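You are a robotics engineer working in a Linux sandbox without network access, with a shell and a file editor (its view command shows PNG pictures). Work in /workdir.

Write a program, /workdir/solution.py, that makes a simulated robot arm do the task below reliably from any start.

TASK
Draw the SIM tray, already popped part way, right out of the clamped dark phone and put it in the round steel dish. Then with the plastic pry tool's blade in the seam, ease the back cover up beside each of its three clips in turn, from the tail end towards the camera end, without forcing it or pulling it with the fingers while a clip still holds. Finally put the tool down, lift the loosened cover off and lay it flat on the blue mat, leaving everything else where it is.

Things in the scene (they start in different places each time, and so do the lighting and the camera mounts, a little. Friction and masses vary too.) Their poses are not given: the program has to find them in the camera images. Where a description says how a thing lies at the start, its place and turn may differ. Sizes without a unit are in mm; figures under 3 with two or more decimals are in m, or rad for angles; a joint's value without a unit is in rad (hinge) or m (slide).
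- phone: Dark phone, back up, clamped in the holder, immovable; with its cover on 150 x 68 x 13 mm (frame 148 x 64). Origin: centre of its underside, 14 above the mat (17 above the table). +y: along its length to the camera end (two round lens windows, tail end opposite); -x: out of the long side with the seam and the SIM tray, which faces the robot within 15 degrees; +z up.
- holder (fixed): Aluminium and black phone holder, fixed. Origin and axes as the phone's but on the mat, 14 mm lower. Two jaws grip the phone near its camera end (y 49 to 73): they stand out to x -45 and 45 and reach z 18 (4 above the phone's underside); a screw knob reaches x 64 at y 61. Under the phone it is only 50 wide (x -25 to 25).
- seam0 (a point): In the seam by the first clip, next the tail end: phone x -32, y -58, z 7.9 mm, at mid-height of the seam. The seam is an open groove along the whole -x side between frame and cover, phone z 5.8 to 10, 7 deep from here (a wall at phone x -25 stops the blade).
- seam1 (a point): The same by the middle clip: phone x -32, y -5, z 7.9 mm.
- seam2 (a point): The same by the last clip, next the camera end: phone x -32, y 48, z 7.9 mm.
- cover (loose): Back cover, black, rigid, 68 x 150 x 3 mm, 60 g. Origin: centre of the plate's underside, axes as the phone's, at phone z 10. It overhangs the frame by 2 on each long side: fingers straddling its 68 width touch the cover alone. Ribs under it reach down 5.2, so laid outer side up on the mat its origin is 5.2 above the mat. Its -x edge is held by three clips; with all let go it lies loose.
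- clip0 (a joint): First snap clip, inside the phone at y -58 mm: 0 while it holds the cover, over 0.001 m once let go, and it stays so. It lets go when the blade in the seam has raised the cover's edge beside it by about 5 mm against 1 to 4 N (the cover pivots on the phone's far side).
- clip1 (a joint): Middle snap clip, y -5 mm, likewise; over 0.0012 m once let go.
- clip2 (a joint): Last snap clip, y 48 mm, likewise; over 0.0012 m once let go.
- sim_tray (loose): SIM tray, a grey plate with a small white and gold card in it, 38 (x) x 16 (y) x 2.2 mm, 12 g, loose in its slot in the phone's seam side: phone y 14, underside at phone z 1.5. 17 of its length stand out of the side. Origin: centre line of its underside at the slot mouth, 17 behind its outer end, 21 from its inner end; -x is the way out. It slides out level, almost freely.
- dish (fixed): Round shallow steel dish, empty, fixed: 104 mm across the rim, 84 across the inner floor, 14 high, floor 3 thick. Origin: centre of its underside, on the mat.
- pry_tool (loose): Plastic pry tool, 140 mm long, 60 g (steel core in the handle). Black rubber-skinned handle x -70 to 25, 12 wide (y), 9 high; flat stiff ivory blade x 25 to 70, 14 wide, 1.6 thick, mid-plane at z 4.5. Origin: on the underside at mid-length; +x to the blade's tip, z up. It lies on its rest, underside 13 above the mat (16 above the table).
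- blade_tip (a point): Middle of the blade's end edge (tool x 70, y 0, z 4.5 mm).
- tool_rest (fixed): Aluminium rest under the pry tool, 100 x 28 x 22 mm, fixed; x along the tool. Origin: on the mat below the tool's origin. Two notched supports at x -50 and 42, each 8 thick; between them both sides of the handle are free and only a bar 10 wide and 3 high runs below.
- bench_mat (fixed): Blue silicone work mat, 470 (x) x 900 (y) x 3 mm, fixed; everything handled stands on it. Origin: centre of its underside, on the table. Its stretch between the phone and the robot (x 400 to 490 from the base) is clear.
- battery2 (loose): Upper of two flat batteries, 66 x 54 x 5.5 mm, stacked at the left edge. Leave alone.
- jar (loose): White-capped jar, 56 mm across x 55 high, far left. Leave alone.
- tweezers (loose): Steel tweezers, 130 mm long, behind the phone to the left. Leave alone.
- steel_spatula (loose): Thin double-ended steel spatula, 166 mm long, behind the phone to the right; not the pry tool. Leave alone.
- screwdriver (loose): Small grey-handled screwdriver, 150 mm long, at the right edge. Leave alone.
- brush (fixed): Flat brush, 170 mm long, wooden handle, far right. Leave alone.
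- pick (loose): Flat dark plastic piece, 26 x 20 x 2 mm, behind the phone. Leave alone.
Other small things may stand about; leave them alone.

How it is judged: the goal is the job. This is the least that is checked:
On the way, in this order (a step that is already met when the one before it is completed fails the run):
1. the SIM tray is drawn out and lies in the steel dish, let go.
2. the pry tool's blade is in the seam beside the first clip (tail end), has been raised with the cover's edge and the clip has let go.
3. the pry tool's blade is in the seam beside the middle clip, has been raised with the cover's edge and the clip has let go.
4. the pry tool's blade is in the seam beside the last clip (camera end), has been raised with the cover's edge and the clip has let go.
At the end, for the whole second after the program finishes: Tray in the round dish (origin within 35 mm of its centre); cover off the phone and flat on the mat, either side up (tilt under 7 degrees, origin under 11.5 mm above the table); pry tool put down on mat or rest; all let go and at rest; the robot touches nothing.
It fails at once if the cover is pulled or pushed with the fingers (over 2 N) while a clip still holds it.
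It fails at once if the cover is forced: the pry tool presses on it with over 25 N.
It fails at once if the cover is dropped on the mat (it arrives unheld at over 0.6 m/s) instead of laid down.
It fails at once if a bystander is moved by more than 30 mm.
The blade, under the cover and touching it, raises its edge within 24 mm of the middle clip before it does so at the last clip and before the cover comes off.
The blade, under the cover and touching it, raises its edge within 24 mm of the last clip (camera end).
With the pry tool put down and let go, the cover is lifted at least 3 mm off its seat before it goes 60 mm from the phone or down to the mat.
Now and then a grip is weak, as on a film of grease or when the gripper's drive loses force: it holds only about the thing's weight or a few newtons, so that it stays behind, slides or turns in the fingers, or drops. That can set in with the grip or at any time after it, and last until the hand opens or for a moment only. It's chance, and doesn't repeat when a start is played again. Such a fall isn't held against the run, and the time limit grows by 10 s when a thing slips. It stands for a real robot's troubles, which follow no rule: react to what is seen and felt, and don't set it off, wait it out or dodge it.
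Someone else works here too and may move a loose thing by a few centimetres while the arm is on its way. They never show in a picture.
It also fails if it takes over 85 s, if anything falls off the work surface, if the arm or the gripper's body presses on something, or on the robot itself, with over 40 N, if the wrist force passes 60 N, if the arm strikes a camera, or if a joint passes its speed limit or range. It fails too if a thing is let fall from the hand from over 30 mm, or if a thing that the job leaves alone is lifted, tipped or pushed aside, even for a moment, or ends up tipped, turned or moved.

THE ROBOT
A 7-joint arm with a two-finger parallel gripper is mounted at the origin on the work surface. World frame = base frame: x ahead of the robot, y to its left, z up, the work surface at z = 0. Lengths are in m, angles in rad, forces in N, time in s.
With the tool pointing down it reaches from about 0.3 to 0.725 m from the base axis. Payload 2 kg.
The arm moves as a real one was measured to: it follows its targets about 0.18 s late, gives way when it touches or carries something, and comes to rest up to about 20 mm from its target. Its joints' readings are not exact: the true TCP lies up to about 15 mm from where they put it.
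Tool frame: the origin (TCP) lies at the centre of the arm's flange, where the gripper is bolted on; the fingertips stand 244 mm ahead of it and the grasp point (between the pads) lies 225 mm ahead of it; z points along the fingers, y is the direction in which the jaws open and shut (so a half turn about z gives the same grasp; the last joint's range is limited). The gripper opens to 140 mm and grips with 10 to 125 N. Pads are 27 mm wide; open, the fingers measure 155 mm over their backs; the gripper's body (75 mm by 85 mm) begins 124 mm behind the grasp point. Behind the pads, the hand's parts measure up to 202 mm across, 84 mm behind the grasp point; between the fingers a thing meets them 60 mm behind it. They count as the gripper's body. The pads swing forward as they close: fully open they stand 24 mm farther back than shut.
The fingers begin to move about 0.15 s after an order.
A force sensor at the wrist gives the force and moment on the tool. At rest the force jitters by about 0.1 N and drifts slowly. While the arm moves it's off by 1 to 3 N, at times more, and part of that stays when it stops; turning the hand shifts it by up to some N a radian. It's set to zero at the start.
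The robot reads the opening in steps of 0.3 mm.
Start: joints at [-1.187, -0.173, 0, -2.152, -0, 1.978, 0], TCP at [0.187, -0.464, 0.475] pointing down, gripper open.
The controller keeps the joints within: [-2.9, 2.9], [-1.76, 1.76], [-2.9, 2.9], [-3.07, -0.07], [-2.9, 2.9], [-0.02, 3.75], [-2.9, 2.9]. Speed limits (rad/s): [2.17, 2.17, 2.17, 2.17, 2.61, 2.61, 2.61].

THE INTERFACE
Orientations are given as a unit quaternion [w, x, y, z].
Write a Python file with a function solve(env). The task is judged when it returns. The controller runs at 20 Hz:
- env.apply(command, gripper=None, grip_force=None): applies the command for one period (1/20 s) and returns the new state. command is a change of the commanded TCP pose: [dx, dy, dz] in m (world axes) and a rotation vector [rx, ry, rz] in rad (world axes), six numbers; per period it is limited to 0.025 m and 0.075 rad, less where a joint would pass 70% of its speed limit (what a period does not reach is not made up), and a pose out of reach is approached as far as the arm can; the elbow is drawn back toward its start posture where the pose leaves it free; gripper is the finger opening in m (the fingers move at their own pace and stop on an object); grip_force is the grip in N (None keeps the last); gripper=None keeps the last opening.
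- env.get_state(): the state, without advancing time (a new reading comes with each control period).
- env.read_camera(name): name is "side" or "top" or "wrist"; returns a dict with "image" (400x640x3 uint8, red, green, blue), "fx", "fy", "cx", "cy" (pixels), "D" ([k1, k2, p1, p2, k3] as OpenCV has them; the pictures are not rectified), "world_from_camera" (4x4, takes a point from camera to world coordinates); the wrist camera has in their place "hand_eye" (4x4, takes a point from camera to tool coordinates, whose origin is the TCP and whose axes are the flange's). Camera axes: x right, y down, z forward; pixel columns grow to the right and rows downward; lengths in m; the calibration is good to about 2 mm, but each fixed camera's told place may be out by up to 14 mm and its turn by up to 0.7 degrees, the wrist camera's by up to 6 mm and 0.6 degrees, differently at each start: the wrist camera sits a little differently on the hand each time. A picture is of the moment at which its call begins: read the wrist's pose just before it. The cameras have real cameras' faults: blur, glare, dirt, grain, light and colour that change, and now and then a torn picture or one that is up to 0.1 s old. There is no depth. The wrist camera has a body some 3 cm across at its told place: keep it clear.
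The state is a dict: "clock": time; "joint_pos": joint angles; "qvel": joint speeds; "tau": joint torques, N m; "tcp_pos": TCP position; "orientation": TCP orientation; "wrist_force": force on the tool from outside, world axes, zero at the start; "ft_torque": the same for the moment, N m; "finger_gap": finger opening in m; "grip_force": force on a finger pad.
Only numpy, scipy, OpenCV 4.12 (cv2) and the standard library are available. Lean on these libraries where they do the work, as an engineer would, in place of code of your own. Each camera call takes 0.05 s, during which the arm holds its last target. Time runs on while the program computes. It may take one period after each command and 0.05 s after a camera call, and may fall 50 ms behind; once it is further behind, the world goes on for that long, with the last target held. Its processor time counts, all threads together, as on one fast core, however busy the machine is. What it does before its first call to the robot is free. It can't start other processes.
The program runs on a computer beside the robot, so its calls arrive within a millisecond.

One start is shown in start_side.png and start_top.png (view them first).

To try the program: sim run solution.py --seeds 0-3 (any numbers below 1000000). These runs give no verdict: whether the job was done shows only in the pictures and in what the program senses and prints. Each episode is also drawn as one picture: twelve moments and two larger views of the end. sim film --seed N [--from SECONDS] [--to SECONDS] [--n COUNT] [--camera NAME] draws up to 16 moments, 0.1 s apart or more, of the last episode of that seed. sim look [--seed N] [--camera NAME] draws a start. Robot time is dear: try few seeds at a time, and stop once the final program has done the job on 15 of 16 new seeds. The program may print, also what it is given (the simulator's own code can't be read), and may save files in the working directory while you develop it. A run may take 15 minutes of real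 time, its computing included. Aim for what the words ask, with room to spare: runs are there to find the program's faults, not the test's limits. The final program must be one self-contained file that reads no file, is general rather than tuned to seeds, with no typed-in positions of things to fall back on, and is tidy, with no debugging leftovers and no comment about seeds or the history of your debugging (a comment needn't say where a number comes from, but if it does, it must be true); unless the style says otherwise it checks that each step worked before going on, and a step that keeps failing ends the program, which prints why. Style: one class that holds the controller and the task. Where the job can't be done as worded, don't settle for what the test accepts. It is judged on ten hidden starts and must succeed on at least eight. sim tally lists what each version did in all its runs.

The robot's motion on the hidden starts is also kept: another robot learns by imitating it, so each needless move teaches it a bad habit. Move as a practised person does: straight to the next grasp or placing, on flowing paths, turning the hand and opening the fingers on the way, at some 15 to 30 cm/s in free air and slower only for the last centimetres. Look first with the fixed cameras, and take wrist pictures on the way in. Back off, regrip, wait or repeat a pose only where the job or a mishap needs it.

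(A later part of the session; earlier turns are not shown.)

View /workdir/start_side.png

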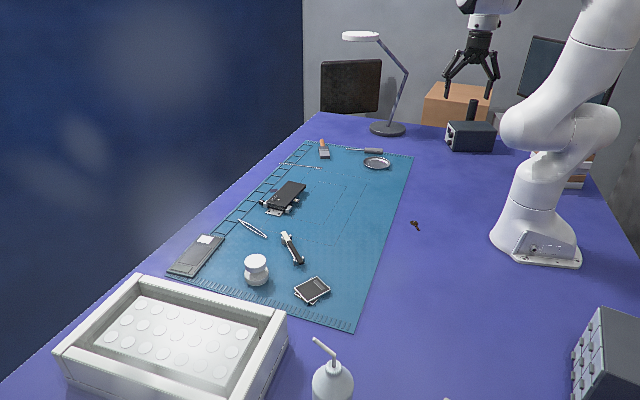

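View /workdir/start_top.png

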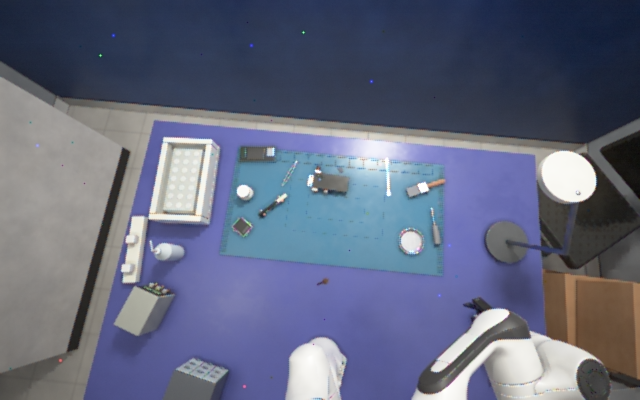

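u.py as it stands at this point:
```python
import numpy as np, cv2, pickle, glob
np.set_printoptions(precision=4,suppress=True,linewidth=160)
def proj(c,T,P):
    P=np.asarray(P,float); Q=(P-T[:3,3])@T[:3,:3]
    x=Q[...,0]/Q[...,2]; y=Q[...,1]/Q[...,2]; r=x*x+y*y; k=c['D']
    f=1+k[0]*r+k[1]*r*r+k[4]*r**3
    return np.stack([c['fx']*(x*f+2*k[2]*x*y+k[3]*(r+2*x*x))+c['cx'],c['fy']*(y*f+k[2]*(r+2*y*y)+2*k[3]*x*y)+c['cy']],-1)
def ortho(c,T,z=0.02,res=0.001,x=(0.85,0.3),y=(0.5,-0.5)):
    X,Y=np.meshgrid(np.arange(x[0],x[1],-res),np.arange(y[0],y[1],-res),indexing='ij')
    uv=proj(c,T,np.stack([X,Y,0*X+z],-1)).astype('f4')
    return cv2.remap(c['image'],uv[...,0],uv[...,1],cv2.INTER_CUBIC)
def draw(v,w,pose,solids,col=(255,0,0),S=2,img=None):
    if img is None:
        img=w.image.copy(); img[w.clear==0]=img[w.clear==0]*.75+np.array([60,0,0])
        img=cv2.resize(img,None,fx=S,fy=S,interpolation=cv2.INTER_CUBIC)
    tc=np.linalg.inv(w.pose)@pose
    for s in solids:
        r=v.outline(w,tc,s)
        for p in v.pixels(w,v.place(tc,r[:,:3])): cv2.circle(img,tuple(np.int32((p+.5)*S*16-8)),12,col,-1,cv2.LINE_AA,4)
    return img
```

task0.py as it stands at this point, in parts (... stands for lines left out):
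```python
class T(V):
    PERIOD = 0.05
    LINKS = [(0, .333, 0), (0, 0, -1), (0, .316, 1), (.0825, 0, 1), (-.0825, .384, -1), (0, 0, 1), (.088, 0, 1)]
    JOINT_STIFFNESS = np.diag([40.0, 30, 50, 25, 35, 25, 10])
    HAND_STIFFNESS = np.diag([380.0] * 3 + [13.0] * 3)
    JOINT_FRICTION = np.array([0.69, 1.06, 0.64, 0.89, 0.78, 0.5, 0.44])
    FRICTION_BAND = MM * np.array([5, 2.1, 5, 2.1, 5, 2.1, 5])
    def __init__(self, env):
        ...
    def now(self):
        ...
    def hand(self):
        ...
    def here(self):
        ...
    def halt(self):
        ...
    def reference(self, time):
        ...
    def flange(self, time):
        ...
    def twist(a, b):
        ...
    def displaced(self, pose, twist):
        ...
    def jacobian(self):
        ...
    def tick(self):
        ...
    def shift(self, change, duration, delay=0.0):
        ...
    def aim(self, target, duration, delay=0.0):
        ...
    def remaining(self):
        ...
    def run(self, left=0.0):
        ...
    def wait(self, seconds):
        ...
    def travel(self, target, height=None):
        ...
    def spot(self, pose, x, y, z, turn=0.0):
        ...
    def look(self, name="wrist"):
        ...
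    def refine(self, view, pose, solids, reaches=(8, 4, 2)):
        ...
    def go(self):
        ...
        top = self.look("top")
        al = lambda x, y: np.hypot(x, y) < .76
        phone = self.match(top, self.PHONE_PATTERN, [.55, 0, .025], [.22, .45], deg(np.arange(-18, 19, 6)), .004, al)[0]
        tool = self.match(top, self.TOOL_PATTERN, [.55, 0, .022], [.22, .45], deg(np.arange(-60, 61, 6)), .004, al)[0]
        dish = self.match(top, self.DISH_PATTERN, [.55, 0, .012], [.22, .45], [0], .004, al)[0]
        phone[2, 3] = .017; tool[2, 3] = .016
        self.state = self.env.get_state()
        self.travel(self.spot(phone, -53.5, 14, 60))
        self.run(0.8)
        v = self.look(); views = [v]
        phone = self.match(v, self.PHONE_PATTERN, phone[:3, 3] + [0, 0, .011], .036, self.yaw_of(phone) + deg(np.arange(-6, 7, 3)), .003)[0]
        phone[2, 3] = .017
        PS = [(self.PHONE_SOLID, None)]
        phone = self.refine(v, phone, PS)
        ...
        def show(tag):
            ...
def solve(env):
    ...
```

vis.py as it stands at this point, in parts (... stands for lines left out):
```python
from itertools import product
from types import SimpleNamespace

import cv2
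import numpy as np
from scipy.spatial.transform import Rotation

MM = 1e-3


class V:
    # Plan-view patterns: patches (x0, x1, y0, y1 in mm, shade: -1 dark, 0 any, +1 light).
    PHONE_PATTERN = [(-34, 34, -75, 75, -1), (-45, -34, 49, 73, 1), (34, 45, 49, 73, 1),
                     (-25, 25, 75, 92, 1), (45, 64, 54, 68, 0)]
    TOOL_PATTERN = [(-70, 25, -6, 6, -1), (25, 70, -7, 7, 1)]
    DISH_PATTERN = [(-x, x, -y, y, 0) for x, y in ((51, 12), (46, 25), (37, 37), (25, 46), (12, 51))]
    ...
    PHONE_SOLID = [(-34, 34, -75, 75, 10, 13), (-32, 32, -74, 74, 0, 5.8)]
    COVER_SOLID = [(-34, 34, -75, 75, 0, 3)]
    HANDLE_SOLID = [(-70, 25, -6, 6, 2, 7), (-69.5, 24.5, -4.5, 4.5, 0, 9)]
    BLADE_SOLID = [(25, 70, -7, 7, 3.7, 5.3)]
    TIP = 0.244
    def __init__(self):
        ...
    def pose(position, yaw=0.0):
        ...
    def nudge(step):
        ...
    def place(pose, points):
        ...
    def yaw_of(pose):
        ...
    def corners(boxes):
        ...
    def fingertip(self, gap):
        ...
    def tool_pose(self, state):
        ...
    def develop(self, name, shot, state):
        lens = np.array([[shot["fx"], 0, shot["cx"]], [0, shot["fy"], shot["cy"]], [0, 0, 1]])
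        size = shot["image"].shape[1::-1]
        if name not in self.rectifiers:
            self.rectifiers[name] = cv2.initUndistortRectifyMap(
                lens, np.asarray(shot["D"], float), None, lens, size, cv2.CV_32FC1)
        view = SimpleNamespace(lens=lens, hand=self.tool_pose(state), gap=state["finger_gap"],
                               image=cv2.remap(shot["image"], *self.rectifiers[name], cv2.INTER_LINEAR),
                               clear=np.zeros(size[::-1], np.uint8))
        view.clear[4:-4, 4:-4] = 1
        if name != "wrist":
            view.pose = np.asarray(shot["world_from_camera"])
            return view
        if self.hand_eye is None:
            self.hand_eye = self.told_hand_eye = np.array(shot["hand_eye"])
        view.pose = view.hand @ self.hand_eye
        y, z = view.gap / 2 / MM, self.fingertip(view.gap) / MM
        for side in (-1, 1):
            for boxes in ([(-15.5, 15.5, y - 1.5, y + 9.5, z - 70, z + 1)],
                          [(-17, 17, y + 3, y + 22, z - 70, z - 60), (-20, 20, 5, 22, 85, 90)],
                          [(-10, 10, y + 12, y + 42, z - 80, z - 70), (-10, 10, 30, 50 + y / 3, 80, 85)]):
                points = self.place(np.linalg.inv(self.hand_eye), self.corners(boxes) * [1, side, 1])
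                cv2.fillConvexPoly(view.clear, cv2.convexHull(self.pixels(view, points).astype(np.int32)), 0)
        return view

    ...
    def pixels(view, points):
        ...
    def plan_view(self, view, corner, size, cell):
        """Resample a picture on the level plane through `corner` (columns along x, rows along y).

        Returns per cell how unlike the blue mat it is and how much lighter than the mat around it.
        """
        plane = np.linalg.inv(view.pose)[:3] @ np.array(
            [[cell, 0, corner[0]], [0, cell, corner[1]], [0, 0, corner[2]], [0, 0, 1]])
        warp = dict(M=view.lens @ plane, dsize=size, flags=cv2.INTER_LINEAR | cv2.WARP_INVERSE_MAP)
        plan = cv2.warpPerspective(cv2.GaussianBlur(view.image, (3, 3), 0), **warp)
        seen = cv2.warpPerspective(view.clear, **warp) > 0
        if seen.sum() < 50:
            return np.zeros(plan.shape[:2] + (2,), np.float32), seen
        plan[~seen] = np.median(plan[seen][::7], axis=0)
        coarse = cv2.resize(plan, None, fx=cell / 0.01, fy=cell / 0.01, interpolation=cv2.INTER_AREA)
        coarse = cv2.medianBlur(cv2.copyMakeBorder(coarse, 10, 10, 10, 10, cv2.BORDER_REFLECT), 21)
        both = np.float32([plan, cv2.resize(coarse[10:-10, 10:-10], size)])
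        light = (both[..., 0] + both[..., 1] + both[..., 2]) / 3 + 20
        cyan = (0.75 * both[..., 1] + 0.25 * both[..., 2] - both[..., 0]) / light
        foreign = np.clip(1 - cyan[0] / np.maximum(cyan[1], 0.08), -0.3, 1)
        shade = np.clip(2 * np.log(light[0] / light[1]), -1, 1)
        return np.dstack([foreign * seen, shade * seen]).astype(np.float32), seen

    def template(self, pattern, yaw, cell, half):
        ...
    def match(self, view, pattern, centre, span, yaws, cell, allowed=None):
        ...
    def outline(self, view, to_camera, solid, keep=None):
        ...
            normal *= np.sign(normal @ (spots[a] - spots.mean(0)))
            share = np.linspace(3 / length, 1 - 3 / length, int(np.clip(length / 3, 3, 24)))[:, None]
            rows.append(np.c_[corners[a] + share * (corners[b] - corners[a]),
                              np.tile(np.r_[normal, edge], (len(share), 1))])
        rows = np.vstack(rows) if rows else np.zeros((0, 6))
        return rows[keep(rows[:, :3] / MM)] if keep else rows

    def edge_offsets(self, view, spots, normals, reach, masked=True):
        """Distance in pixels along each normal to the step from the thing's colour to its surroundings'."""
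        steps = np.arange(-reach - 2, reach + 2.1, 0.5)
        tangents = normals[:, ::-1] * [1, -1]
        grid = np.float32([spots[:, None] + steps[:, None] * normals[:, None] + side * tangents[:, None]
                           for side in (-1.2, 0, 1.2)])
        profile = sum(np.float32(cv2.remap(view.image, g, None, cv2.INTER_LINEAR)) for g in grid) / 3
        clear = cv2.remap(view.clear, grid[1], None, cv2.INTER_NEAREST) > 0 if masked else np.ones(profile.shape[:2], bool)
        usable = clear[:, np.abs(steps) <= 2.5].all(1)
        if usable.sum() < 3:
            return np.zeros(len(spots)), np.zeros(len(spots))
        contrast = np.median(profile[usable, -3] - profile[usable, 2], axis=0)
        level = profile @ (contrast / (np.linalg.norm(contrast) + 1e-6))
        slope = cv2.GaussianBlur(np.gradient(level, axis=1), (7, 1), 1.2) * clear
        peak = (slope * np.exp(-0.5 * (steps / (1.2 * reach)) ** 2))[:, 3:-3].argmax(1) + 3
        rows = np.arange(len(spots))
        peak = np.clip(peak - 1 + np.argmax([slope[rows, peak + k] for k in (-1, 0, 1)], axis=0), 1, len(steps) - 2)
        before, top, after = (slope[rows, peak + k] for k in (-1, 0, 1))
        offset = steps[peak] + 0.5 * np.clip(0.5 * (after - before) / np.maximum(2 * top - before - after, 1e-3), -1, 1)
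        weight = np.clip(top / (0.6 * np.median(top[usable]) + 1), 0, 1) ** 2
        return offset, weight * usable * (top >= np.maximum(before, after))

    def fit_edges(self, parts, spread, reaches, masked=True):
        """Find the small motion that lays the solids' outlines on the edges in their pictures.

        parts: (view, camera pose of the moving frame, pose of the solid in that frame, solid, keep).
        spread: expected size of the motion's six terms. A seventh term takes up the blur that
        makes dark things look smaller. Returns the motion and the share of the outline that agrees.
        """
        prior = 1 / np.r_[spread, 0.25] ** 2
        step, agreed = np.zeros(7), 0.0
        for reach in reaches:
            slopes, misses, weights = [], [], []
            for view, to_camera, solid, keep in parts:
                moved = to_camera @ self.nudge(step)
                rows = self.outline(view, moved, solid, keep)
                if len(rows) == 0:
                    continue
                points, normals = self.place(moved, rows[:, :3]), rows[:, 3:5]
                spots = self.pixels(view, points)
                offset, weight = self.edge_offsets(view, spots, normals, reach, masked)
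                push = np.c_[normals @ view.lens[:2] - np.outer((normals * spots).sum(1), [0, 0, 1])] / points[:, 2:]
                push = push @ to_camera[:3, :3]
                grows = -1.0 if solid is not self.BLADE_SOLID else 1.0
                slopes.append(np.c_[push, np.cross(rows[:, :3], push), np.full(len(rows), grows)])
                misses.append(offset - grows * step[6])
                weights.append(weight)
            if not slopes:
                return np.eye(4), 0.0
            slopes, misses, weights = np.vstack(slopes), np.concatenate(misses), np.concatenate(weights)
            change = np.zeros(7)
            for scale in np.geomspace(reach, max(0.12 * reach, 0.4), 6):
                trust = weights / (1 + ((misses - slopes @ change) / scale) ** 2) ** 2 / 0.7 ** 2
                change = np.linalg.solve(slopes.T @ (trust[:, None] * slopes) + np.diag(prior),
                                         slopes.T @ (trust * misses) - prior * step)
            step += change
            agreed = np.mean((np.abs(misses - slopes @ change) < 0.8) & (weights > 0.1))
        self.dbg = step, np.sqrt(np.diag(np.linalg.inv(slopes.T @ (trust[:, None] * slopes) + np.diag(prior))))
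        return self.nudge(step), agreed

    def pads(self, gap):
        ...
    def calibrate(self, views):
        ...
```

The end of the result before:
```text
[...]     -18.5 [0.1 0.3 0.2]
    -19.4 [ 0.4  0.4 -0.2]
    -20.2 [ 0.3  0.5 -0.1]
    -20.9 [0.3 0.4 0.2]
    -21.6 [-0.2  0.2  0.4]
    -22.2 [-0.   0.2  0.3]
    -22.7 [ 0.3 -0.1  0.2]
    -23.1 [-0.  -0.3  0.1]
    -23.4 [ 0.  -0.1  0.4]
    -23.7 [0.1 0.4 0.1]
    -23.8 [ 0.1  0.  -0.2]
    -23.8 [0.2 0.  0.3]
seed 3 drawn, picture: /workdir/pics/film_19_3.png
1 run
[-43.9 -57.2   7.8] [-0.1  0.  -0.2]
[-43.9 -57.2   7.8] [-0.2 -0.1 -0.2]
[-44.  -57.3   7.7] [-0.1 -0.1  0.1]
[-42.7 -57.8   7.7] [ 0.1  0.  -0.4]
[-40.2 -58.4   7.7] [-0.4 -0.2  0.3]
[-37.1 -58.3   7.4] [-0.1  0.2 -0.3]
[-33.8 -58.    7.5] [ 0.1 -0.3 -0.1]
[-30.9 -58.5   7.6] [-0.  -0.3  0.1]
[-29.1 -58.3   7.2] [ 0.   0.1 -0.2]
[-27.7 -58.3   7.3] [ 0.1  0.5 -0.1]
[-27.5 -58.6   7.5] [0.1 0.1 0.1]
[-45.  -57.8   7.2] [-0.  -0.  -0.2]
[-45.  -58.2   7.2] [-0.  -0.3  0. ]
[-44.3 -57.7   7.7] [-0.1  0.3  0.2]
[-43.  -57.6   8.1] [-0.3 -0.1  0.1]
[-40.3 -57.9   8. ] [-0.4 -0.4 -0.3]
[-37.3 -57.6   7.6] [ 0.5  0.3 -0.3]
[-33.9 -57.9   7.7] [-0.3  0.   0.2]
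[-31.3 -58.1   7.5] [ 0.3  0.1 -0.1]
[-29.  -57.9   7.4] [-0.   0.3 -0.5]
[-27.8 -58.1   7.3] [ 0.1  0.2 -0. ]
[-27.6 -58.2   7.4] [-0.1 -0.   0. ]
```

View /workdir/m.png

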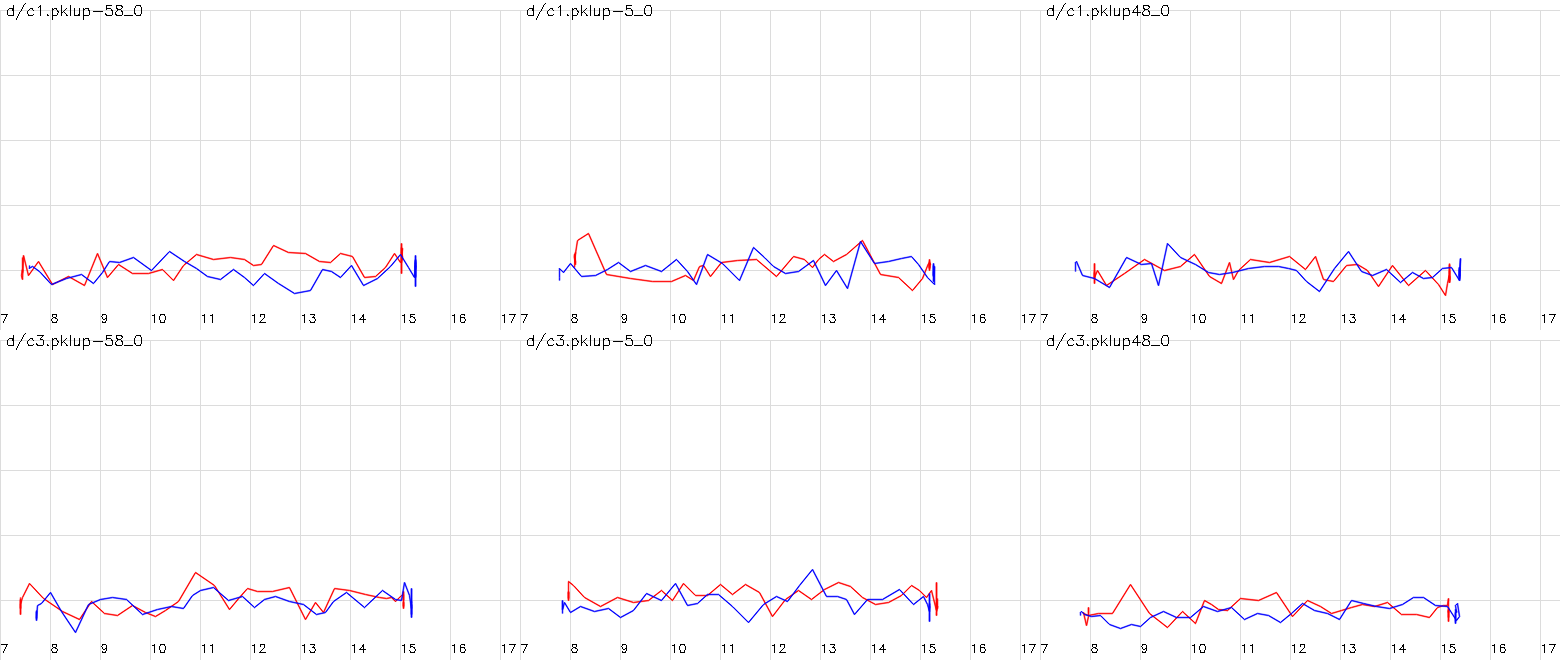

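```bash
cd /workdir; cat > t3.py <<'E'
from u import *
from vis import *
ims=[]
for f,ph,to in [(1,([678.1,54.6,27.8],13.77),([553.6,-217.7,9.6],7.06)),(3,([556.7,46.6,31],3.06),([507,213.3,18.1],-11.47))]:
    log,pics=pickle.load(open('d/r%d.pkl'%f,'rb'));v=V();P=[p for p in pics if p[0]=='wrist']
    v.calibrate([v.develop('wrist',p[2],p[1]) for p in P[1:4]])
    for i,(p,y),s in [(3,ph,[v.PHONE_SOLID]),(9,to,[v.HANDLE_SOLID,v.BLADE_SOLID])]:
        w=v.develop('wrist',P[i][2],P[i][1]);im=draw(v,w,v.pose(np.array(p)*1e-3,np.radians(y)),s,S=3)
        ims.append(im[380:1020,380:1280])
cv2.imwrite('m.png',np.vstack([np.hstack(ims[:2]),np.hstack(ims[2:])])[...,::-1])
E
python3 t3.py
```

View /workdir/m.png

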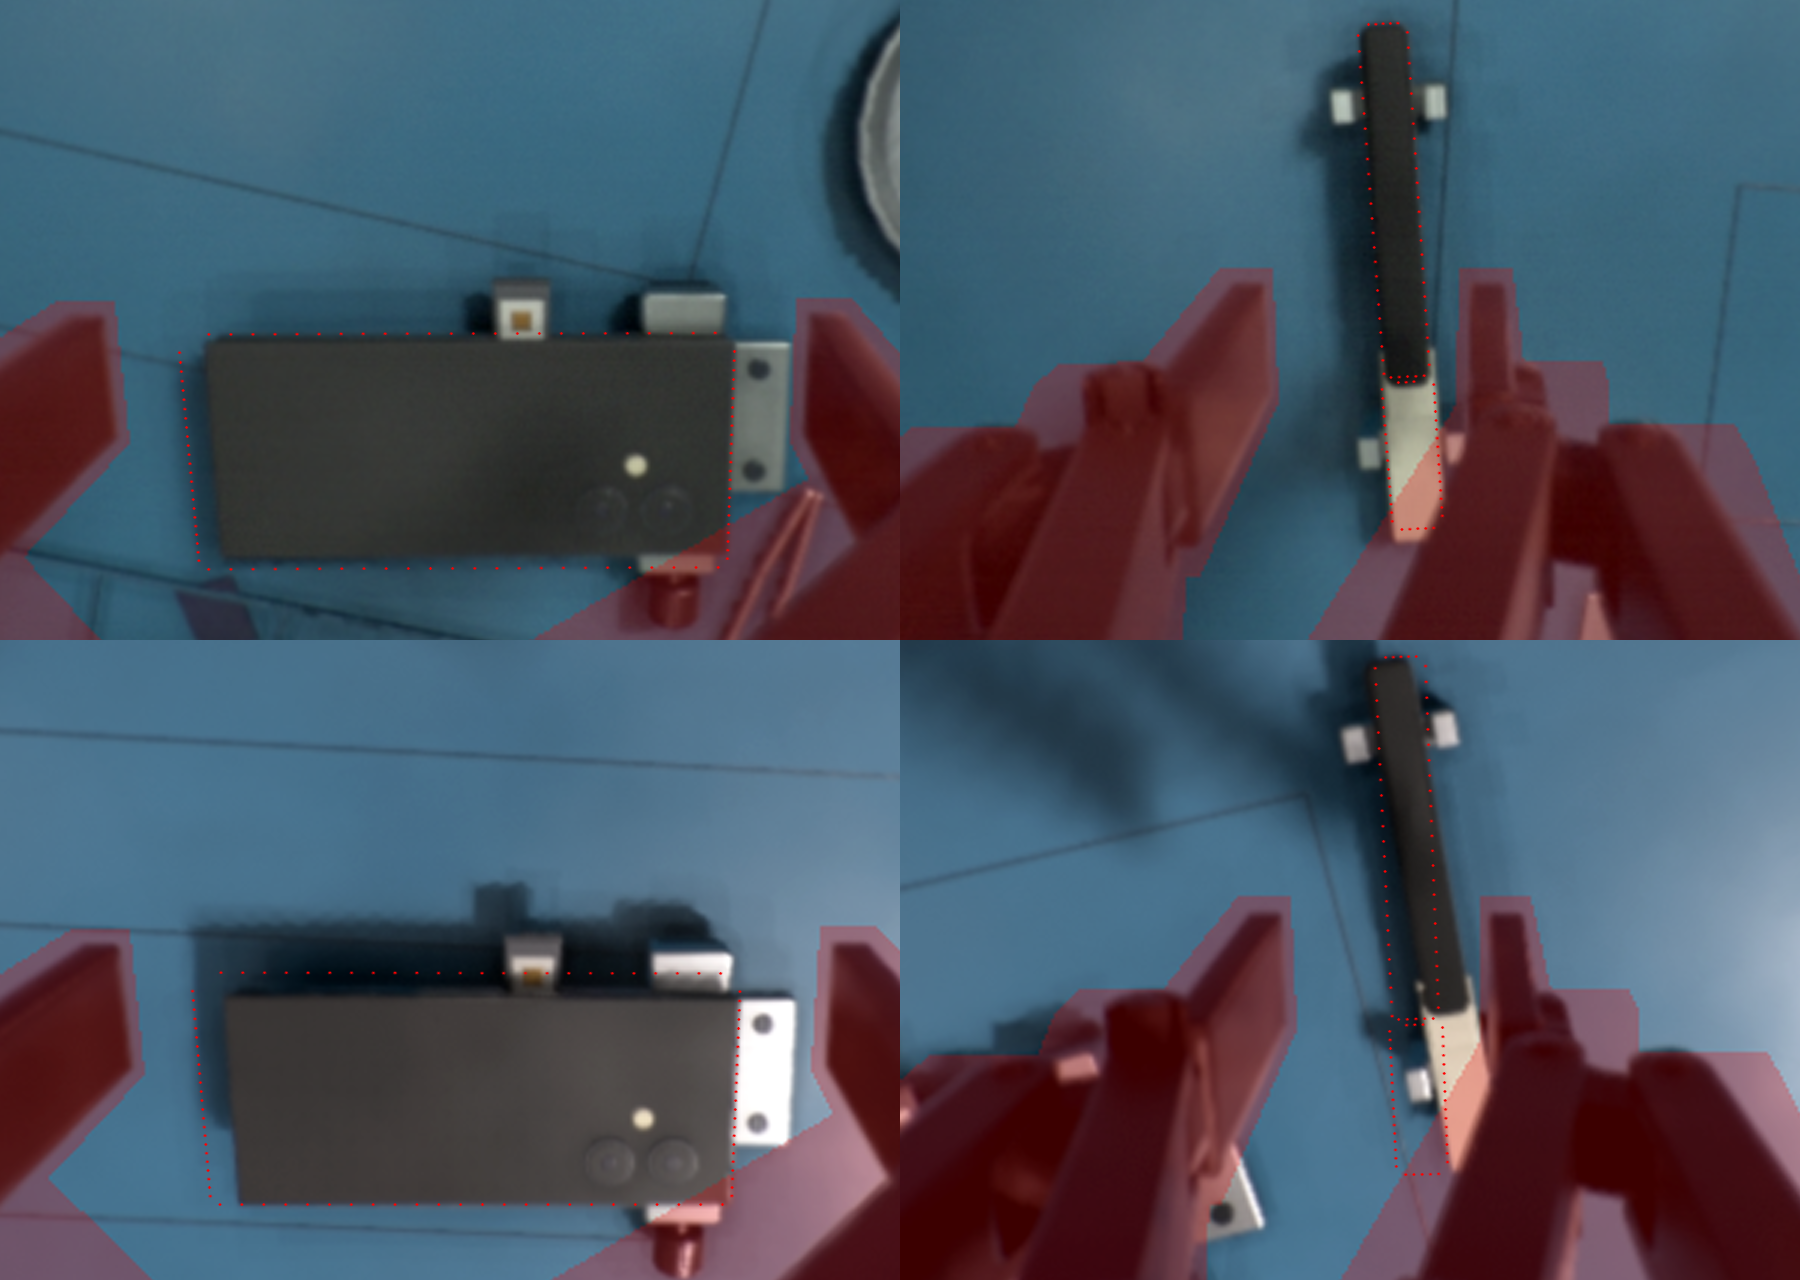

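```bash
cd /workdir; python3 - <<'E'
s=open('task0.py').read()
a=s.index("        self.travel(self.spot(phone, -53.5, 14, 60))");b=s.index("def solve")
s=s[:a]+'''        def touch(at):
            self.gap = 0; at = at.copy(); at[2] = .022; self.travel(at); self.run(); f0 = np.mean(self.forces, 0)
            for j in range(12): self.shift([0, 0, -.003, 0], .5, .17 * j)
            z = []
            while self.remaining() > 0:
                self.tick(); z.append(self.here()[2])
                if self.forces[-1][2] - f0[2] > 2.5: break
            print('touch', np.round(np.array(z[-3:]) * 1e3, 2)); self.halt(); self.env.log.append(('touch', self.here(), None))
        self.travel(self.spot(phone, -53.5, 14, 60)); self.run(.8); self.look(); self.run(.1)
        for i in range(2): self.look(); self.tick()
        touch(self.spot(phone, -85, -10, 0)); self.gap = .07
        self.travel(self.spot(tool, -5, 0, 45), .075); self.run(.7); self.look(); self.run(.1)
        for i in range(2): self.look(); self.tick()
        touch(self.spot(tool, -15, -45 * np.sign(tool[1, 3]), 0))


'''+s[b:]
open('task1.py','w').write(s)
E
cat vis.py task1.py wrap.py > dev.py; for s in 1 2 3 4 6 8 9 11 12; do sim run dev.py --seeds $s | grep -E "touch|seed.*:"; mv d/run_* d/h$s.pkl; done; python3 -c "
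from u import *
ims=[]
for s in [1,2,3,4,6,8,9,11,12]:
  log,pics=pickle.load(open('d/h%d.pkl'%s,'rb'))
  ims.append(np.hstack([pics[3][2]['image'][120:380,130:430],pics[6][2]['image'][120:380,170:410]]))
cv2.imwrite('m.png',np.vstack([np.hstack(ims[i:i+3]) for i in range(0,9,3)])[...,::-1])"
```

View /workdir/m.png

```text
seed 1: ran (12.19 s, 0.14 s of it while the program computed)
    touch [4.15 3.41 2.68]
    touch [4.25 3.53 2.8 ]
seed 1 drawn, picture: /workdir/pics/film_20_1.png
seed 2: ran (12.04 s, 0.14 s of it while the program computed)
    touch [3.68 2.79 2.53]
    touch [3.19 2.96 2.94]
seed 2 drawn, picture: /workdir/pics/film_21_2.png
seed 3: ran (11.67 s, 0.12 s of it while the program computed)
    touch [3.59 2.7  2.49]
    touch [3.54 2.77 2.64]
seed 3 drawn, picture: /workdir/pics/film_22_3.png
seed 4: ran (12.52 s, 0.12 s of it while the program computed)
    touch [3.56 2.68 2.46]
    touch [3.99 3.3  2.73]
seed 4 drawn, picture: /workdir/pics/film_23_4.png
seed 6: ran (11.53 s, 0.13 s of it while the program computed)
    touch [3.65 2.75 2.41]
    touch [4.12 3.29 2.77]
seed 6 drawn, picture: /workdir/pics/film_24_6.png
seed 8: ran (12.24 s, 0.14 s of it while the program computed)
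    touch [4.31 3.49 2.65]
    touch [4.19 3.38 2.87]
seed 8 drawn, picture: /workdir/pics/film_25_8.png
seed 9: ran (11.64 s, 0.09 s of it while the program computed)
    touch [3.6  2.73 2.47]
    touch [3.48 2.74 2.6 ]
seed 9 drawn, picture: /workdir/pics/film_26_9.png
seed 11: ran (11.87 s, 0.12 s of it while the program computed)
    touch [3.73 2.81 2.42]
    touch [4.07 3.3  2.69]
seed 11 drawn, picture: /workdir/pics/film_27_11.png
seed 12: ran (11.79 s, 0.14 s of it while the program computed)
    touch [3.46 2.72 2.59]
    touch [4.23 3.37 2.63]
seed 12 drawn, picture: /workdir/pics/film_28_12.png
```

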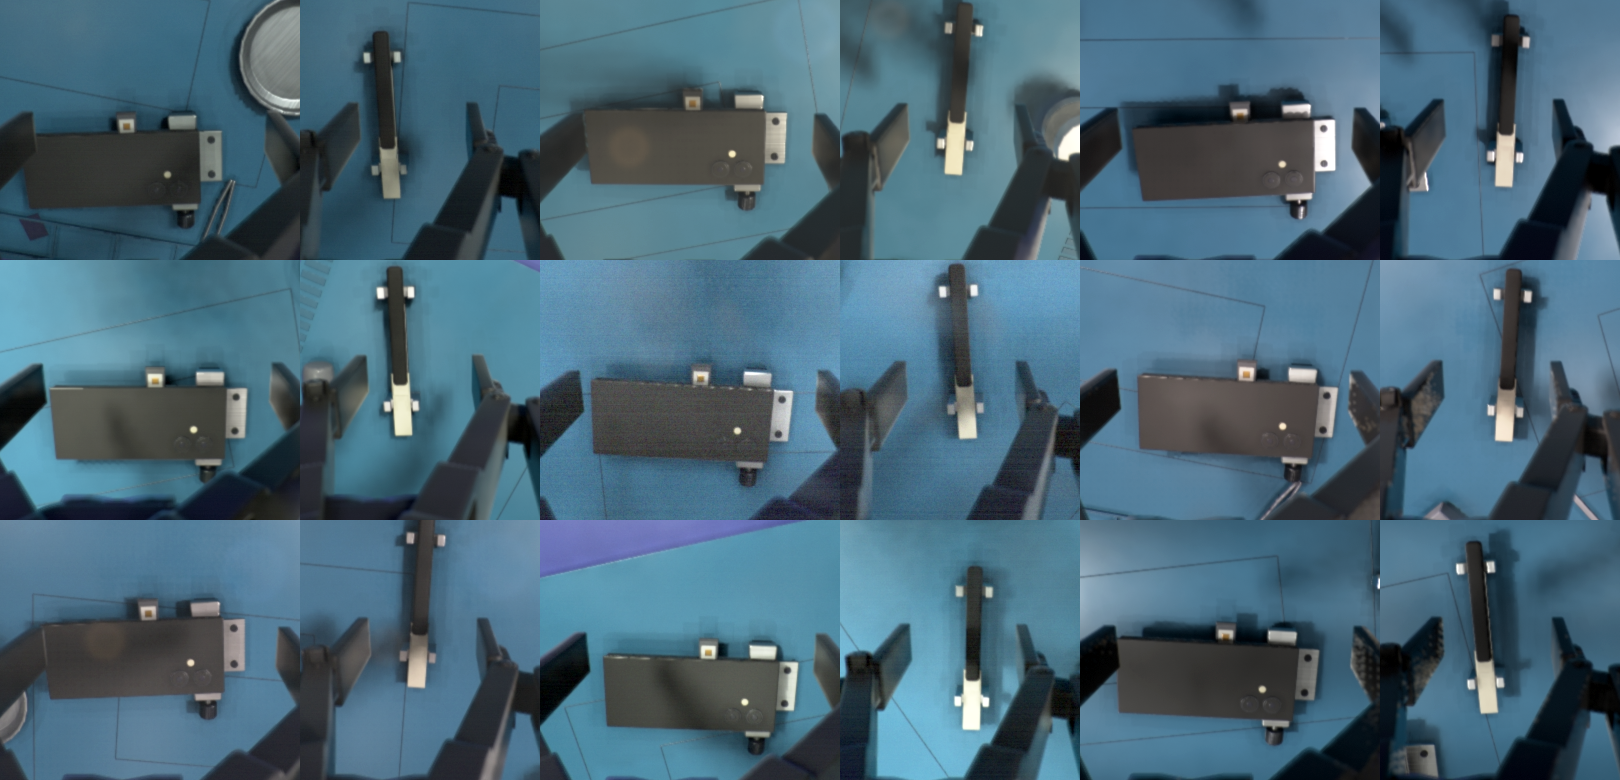

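```bash
cd /workdir; python3 - <<'E'
s=open('vis.py').read()
a=s.index("    def edge_offsets");b=s.index("    def fit_edges")
s=s[:a]+'''    def edge_offsets(self, view, spots, normals, reach, masked):
        """Pixels along each normal to the thing's edge, and how far to trust each.

        A wide search looks for where the thing's own colour ends, which a shadow's border cannot
        imitate; a narrow one finds the steepest change of colour.
        """
        steps = np.arange(-reach - 2, reach + 2.1, 0.5)
        tangents = normals[:, ::-1] * [1, -1]
        grids = np.float32([spots[:, None] + steps[:, None] * normals[:, None] + side * tangents[:, None]
                            for side in (0, -1, 1, -2, 2)])
        profile = np.mean([cv2.remap(view.image, g, None, cv2.INTER_LINEAR) for g in grids], 0, np.float32)
        clear = (cv2.remap(view.clear, grids[0], None, cv2.INTER_NEAREST) > 0) | (not masked)
        usable = clear[:, np.abs(steps) <= 2.5].all(1)
        if usable.sum() < 3:
            return np.zeros(len(spots)), np.zeros(len(spots))
        if reach > 2:
            light = profile.mean(2) + 15
            cyan = (0.6 * profile[..., 1] + 0.4 * profile[..., 2] - profile[..., 0]) / light
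            level = np.minimum(cyan, np.median(cyan[usable, -3])) * 60
            inner = np.median(light[usable, np.searchsorted(steps, -3)])
            level += 15 * np.clip(np.log(light / inner), 0, 1)
        else:
            contrast = gaussian_filter1d(profile[:, -3] - profile[:, 2], 1.0, axis=0)
            level = np.einsum("nsc,nc->ns", profile, contrast / (np.linalg.norm(contrast, axis=1)[:, None] + 1e-6))
        slope = gaussian_filter1d(level, 1.3, axis=1, order=1, mode="nearest") * clear
        peak = (slope * np.exp(-0.5 * (steps / (1.5 * reach)) ** 2))[:, 3:-3].argmax(1) + 3
        rows = np.arange(len(spots))
        peak += np.argmax([slope[rows, peak + k] for k in (-1, 0, 1)], axis=0) - 1
        before, top, after = (slope[rows, peak + k] for k in (-1, 0, 1))
        vertex = 0.5 * (after - before) / np.maximum(2 * top - before - after, 1e-3)
        weight = np.clip(top / 2.0, 0, 1) ** 2 * usable * (np.abs(vertex) <= 0.6)
        return steps[peak] + 0.5 * np.clip(vertex, -1, 1), weight

'''+s[b:]
s=s.replace("from scipy.spatial","from scipy.ndimage import gaussian_filter1d\nfrom scipy.spatial")
s=s.replace("np.dstack([foreign * seen, shade * seen])","np.dstack([foreign * seen, shade * np.maximum(foreign, 0) * seen])")
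s=s.replace("(-20, 20, 5, 22, 85, 90)","(-17, 17, 7 + y / 8, 26 + y / 8, 105, 110)")
s=s.replace("weights > 0.1))","weights > 0.1)) / max(np.mean(np.concatenate(seen)), 0.3)").replace("slopes, misses, weights = [], [], []","slopes, misses, weights, seen = [], [], [], []").replace("                weights.append(weight)","                weights.append(weight)\n                seen.append(np.ones(len(rows)))")
open('vis.py','w').write(s)
E
cat > t4.py <<'E'
from u import *
from vis import *
import sys
deg=np.radians;ims=[];st=[]
for f in [1,2,3,4,6,8,9,11,12]:
    log,pics=pickle.load(open('d/h%d.pkl'%f,'rb'));v=V();top=v.develop('top',pics[0][2],pics[0][1]);al=lambda x,y:np.hypot(x,y)<.76
    ph,s1=v.match(top,v.PHONE_PATTERN,[.55,0,.025],[.22,.45],deg(np.arange(-18,19,6)),.004,al);to,s2=v.match(top,v.TOOL_PATTERN,[.55,0,.022],[.22,.45],deg(np.arange(-60,61,6)),.004,al)
    dv=lambda i:v.develop('wrist',pics[i][2],pics[i][1])
    a=v.calibrate([dv(2),dv(3)]);print(f,'cal %.2f'%a,np.round(v.dbg[0]*[1e3,1e3,1e3,57,57,57,1],2),np.round(ph[:2,3]*1e3),round(np.degrees(v.yaw_of(ph))),np.round(to[:2,3]*1e3),round(np.degrees(v.yaw_of(to))))
    row=[];z=[]
    for i in range(1,7):
        w=dv(i)
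        if i>3:
            p,s=v.match(w,v.TOOL_PATTERN,[*to[:2,3],.022],.06,v.yaw_of(to)+deg(np.arange(-9,10,3)),.002);p[2,3]=.016
            sol=[(v.HANDLE_SOLID,lambda p:p[:,0]<15),(v.BLADE_SOLID,lambda p:(p[:,0]>50))]
        else:
            p,s=v.match(w,v.PHONE_PATTERN,[*ph[:2,3],.028],.036,v.yaw_of(ph)+deg(np.arange(-6,7,3)),.003);p[2,3]=.017;sol=[(v.PHONE_SOLID[:1],lambda p:p[:,0]>-32)]
        m,a=v.fit_edges([(w,np.linalg.inv(w.pose)@p,s_,k) for s_,k in sol],[.005,.005,.008,.001,.001,.05],(7,4,2,1.5));p2=p@m
        print('   ',np.round(p[:2,3]*1e3),'%.0f'%np.degrees(v.yaw_of(p)),'%.2f %.2f'%(s,a),np.round(p2[:3,3]*1e3,1),'%.2f'%np.degrees(v.yaw_of(p2)),'b%.2f'%v.dbg[0][6]);z.append(p2[2,3]*1e3)
        if i==3:row.append(draw(v,w,p2,[s for s,k in sol])[340:720,260:860])
        if i==6:row.append(draw(v,w,p2,[s for s,k in sol])[240:620,440:700])
    ims.append(np.hstack(row));st.append(z)
print(np.mean(st,0),np.std(st,0))
ims.append(ims[0]*0)
cv2.imwrite('m.png',np.vstack([np.hstack(ims[i:i+2]) for i in range(0,10,2)])[...,::-1])
E
python3 t4.py
```

View /workdir/m.png

```text
1 cal 0.62 [ 0.9   3.5  -0.06 -0.35  0.07 -0.37  0.72] [666.  84.] 12 [ 542. -192.] 6
    [681.  57.] 15 1.07 0.69 [682.5  55.4  14.3] 13.75 b0.02
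    [681.  60.] 15 1.08 0.67 [681.7  58.   15.8] 13.76 b0.01
    [681.  60.] 15 1.08 0.65 [681.7  58.   15.9] 13.85 b0.01
    [ 554. -216.] 6 0.49 0.29 [ 555.3 -216.3   15.4] 5.41 b0.04
    [ 554. -216.] 6 1.10 0.93 [ 554.5 -216.9   14.5] 7.20 b0.27
    [ 554. -216.] 6 1.10 0.91 [ 554.5 -216.9   14.4] 7.17 b0.28
2 cal 0.98 [ 2.95 -0.22  2.22  0.24  0.14  0.1   0.83] [582.  76.] -12 [586. 292.] 12
    [567.  64.] -12 1.06 0.84 [570.1  62.2  11.9] -11.85 b0.04
    [567.  67.] -12 1.06 0.75 [569.   65.6  16. ] -11.71 b0.01
    [567.  67.] -12 1.05 0.74 [569.   65.6  16. ] -11.76 b0.01
    [574. 268.] 3 0.36 0.22 [573.1 270.6  16.8] 4.21 b-0.01
    [572. 278.] 15 1.20 0.93 [572.7 278.9  16.2] 13.11 b0.19
    [572. 278.] 12 1.20 0.96 [572.6 278.8  16.3] 13.12 b0.15
3 cal 0.95 [-1.35 -0.44 -0.75 -0.23  0.08 -0.11  0.9 ] [562.  52.] 0 [510. 216.] 0
    [565.  46.] 3 1.10 0.81 [566.4  47.3  14.4] 2.88 b0.02
    [565.  52.] 6 1.16 0.83 [566.   49.9  15.9] 2.96 b0.01
    [565.  49.] 6 1.17 0.82 [566.   49.9  16.1] 2.91 b0.00
    [508. 218.] -3 0.46 0.21 [506.5 214.7  14.7] -6.38 b-0.02
    [508. 218.] -3 1.28 0.97 [507.7 219.2  16.7] -3.57 b0.20
    [508. 218.] -3 1.29 0.96 [507.6 219.1  16.8] -3.62 b0.19
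4 cal 0.80 [-2.13 -0.16  6.09 -0.14  0.02 -0.28  0.95] [542.  52.] -12 [ 434. -336.] 24
    [551.  40.] -9 1.10 0.84 [551.9  36.8  12.7] -12.15 b0.03
    [548.  40.] -9 1.14 0.60 [550.5  39.6  16.3] -11.72 b0.01
    [548.  40.] -9 1.12 0.54 [550.3  39.6  16.3] -11.67 b0.01
    [ 438. -352.] 27 0.97 0.43 [ 438.7 -351.4   15.9] 23.54 b-0.11
    [ 438. -354.] 24 1.43 0.91 [ 439.1 -354.7   15.2] 24.99 b0.19
    [ 438. -354.] 24 1.44 0.94 [ 439.1 -354.6   15.1] 25.02 b0.20
6 cal 0.95 [-0.81 -1.56 -2.56 -0.03  0.15 -0.23  1.  ] [474. -36.] 0 [ 478. -296.] 36
    [477. -48.] -3 1.03 0.81 [481.  -47.5  10.3] -3.37 b0.05
    [480. -45.] -3 1.22 0.90 [479.7 -45.   15.7] -3.28 b0.00
    [480. -45.] -3 1.20 0.90 [479.6 -45.   15.7] -3.31 b0.00
    [ 472. -302.] 39 0.73 0.53 [ 473.3 -302.1   16.5] 39.42 b-0.06
    [ 474. -302.] 39 1.04 0.94 [ 473.6 -303.4   15.2] 38.53 b0.11
    [ 474. -302.] 39 1.05 0.94 [ 473.5 -303.4   15.2] 38.51 b0.15
8 cal 0.88 [0.53 1.84 0.86 0.11 0.1  0.22 0.98] [622. 100.] 12 [ 534. -212.] -18
    [622.  97.] 9 0.98 0.90 [622.3  97.6  15.4] 9.02 b0.01
    [622. 100.] 9 1.03 0.81 [622.2  99.5  16. ] 8.94 b0.00
    [622. 100.] 9 1.02 0.81 [622.3  99.5  16. ] 8.87 b0.00
    [ 534. -204.] -21 0.97 0.60 [ 532.2 -202.4   16.7] -21.25 b0.05
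    [ 530. -206.] -21 1.18 0.88 [ 530.1 -205.7   16.8] -22.01 b0.11
    [ 530. -206.] -21 1.17 0.88 [ 530.1 -205.7   16.6] -21.99 b0.11
9 cal 0.89 [-0.72 -2.41 -1.36 -0.07 -0.19 -0.13  0.84] [518. -96.] 6 [502. 208.] 6
    [ 500. -114.] 9 1.07 0.83 [ 500.1 -114.5   17.9] 8.39 b-0.00
    [ 503. -111.] 9 1.16 0.76 [ 503.8 -112.5   14.3] 8.60 b0.01
    [ 503. -111.] 9 1.15 0.76 [ 503.7 -112.5   14.3] 8.59 b0.01
    [488. 196.] -3 0.83 0.49 [487.2 198.   17.4] 0.65 b-0.08
    [490. 202.] 0 1.10 0.78 [487.9 201.6  15. ] 1.11 b0.20
    [490. 202.] 0 1.10 0.78 [487.9 201.6  14.8] 1.05 b0.17
11 cal 0.97 [ 3.89 -1.64  4.35  0.22  0.05  0.06  1.09] [450. -72.] -12 [534. 288.] -30
    [459. -84.] -12 0.94 0.53 [462.5 -76.9  15.7] -14.03 b0.02
    [462. -78.] -12 1.18 0.79 [462.7 -77.3  16.2] -13.55 b0.00
    [462. -75.] -12 1.19 0.77 [462.7 -77.3  16.3] -13.56 b0.01
    [528. 296.] -36 0.21 0.34 [526.9 295.9  18.5] -35.42 b-0.10
    [556. 282.] -33 1.22 0.82 [555.2 281.7  18.4] -32.02 b0.23
    [554. 282.] -33 1.21 0.84 [555.1 281.7  18.4] -32.09 b0.28
12 cal 0.81 [-2.35  0.74 -2.34 -0.06 -0.06  0.07  0.68] [618.  60.] -6 [514. 228.] -12
    [621.  39.] -9 1.18 0.89 [621.5  38.7  15.2] -8.92 b0.01
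    [621.  42.] -9 1.12 0.72 [620.9  41.2  16.9] -8.81 b0.00
    [621.  42.] -9 1.17 0.71 [620.9  41.2  17.1] -8.76 b0.00
    [514. 206.] -15 0.46 0.31 [515.  207.   13.3] -13.35 b0.09
    [518. 210.] -9 1.39 0.68 [517.2 211.   17.5] -9.10 b0.27
    [518. 210.] -9 1.38 0.87 [517.  210.6  17.1] -9.09 b0.46
[14.199  15.903  15.9598 16.1234 16.178  16.0689] [2.1458 0.6611 0.6976 1.44   1.2225 1.2265]
```

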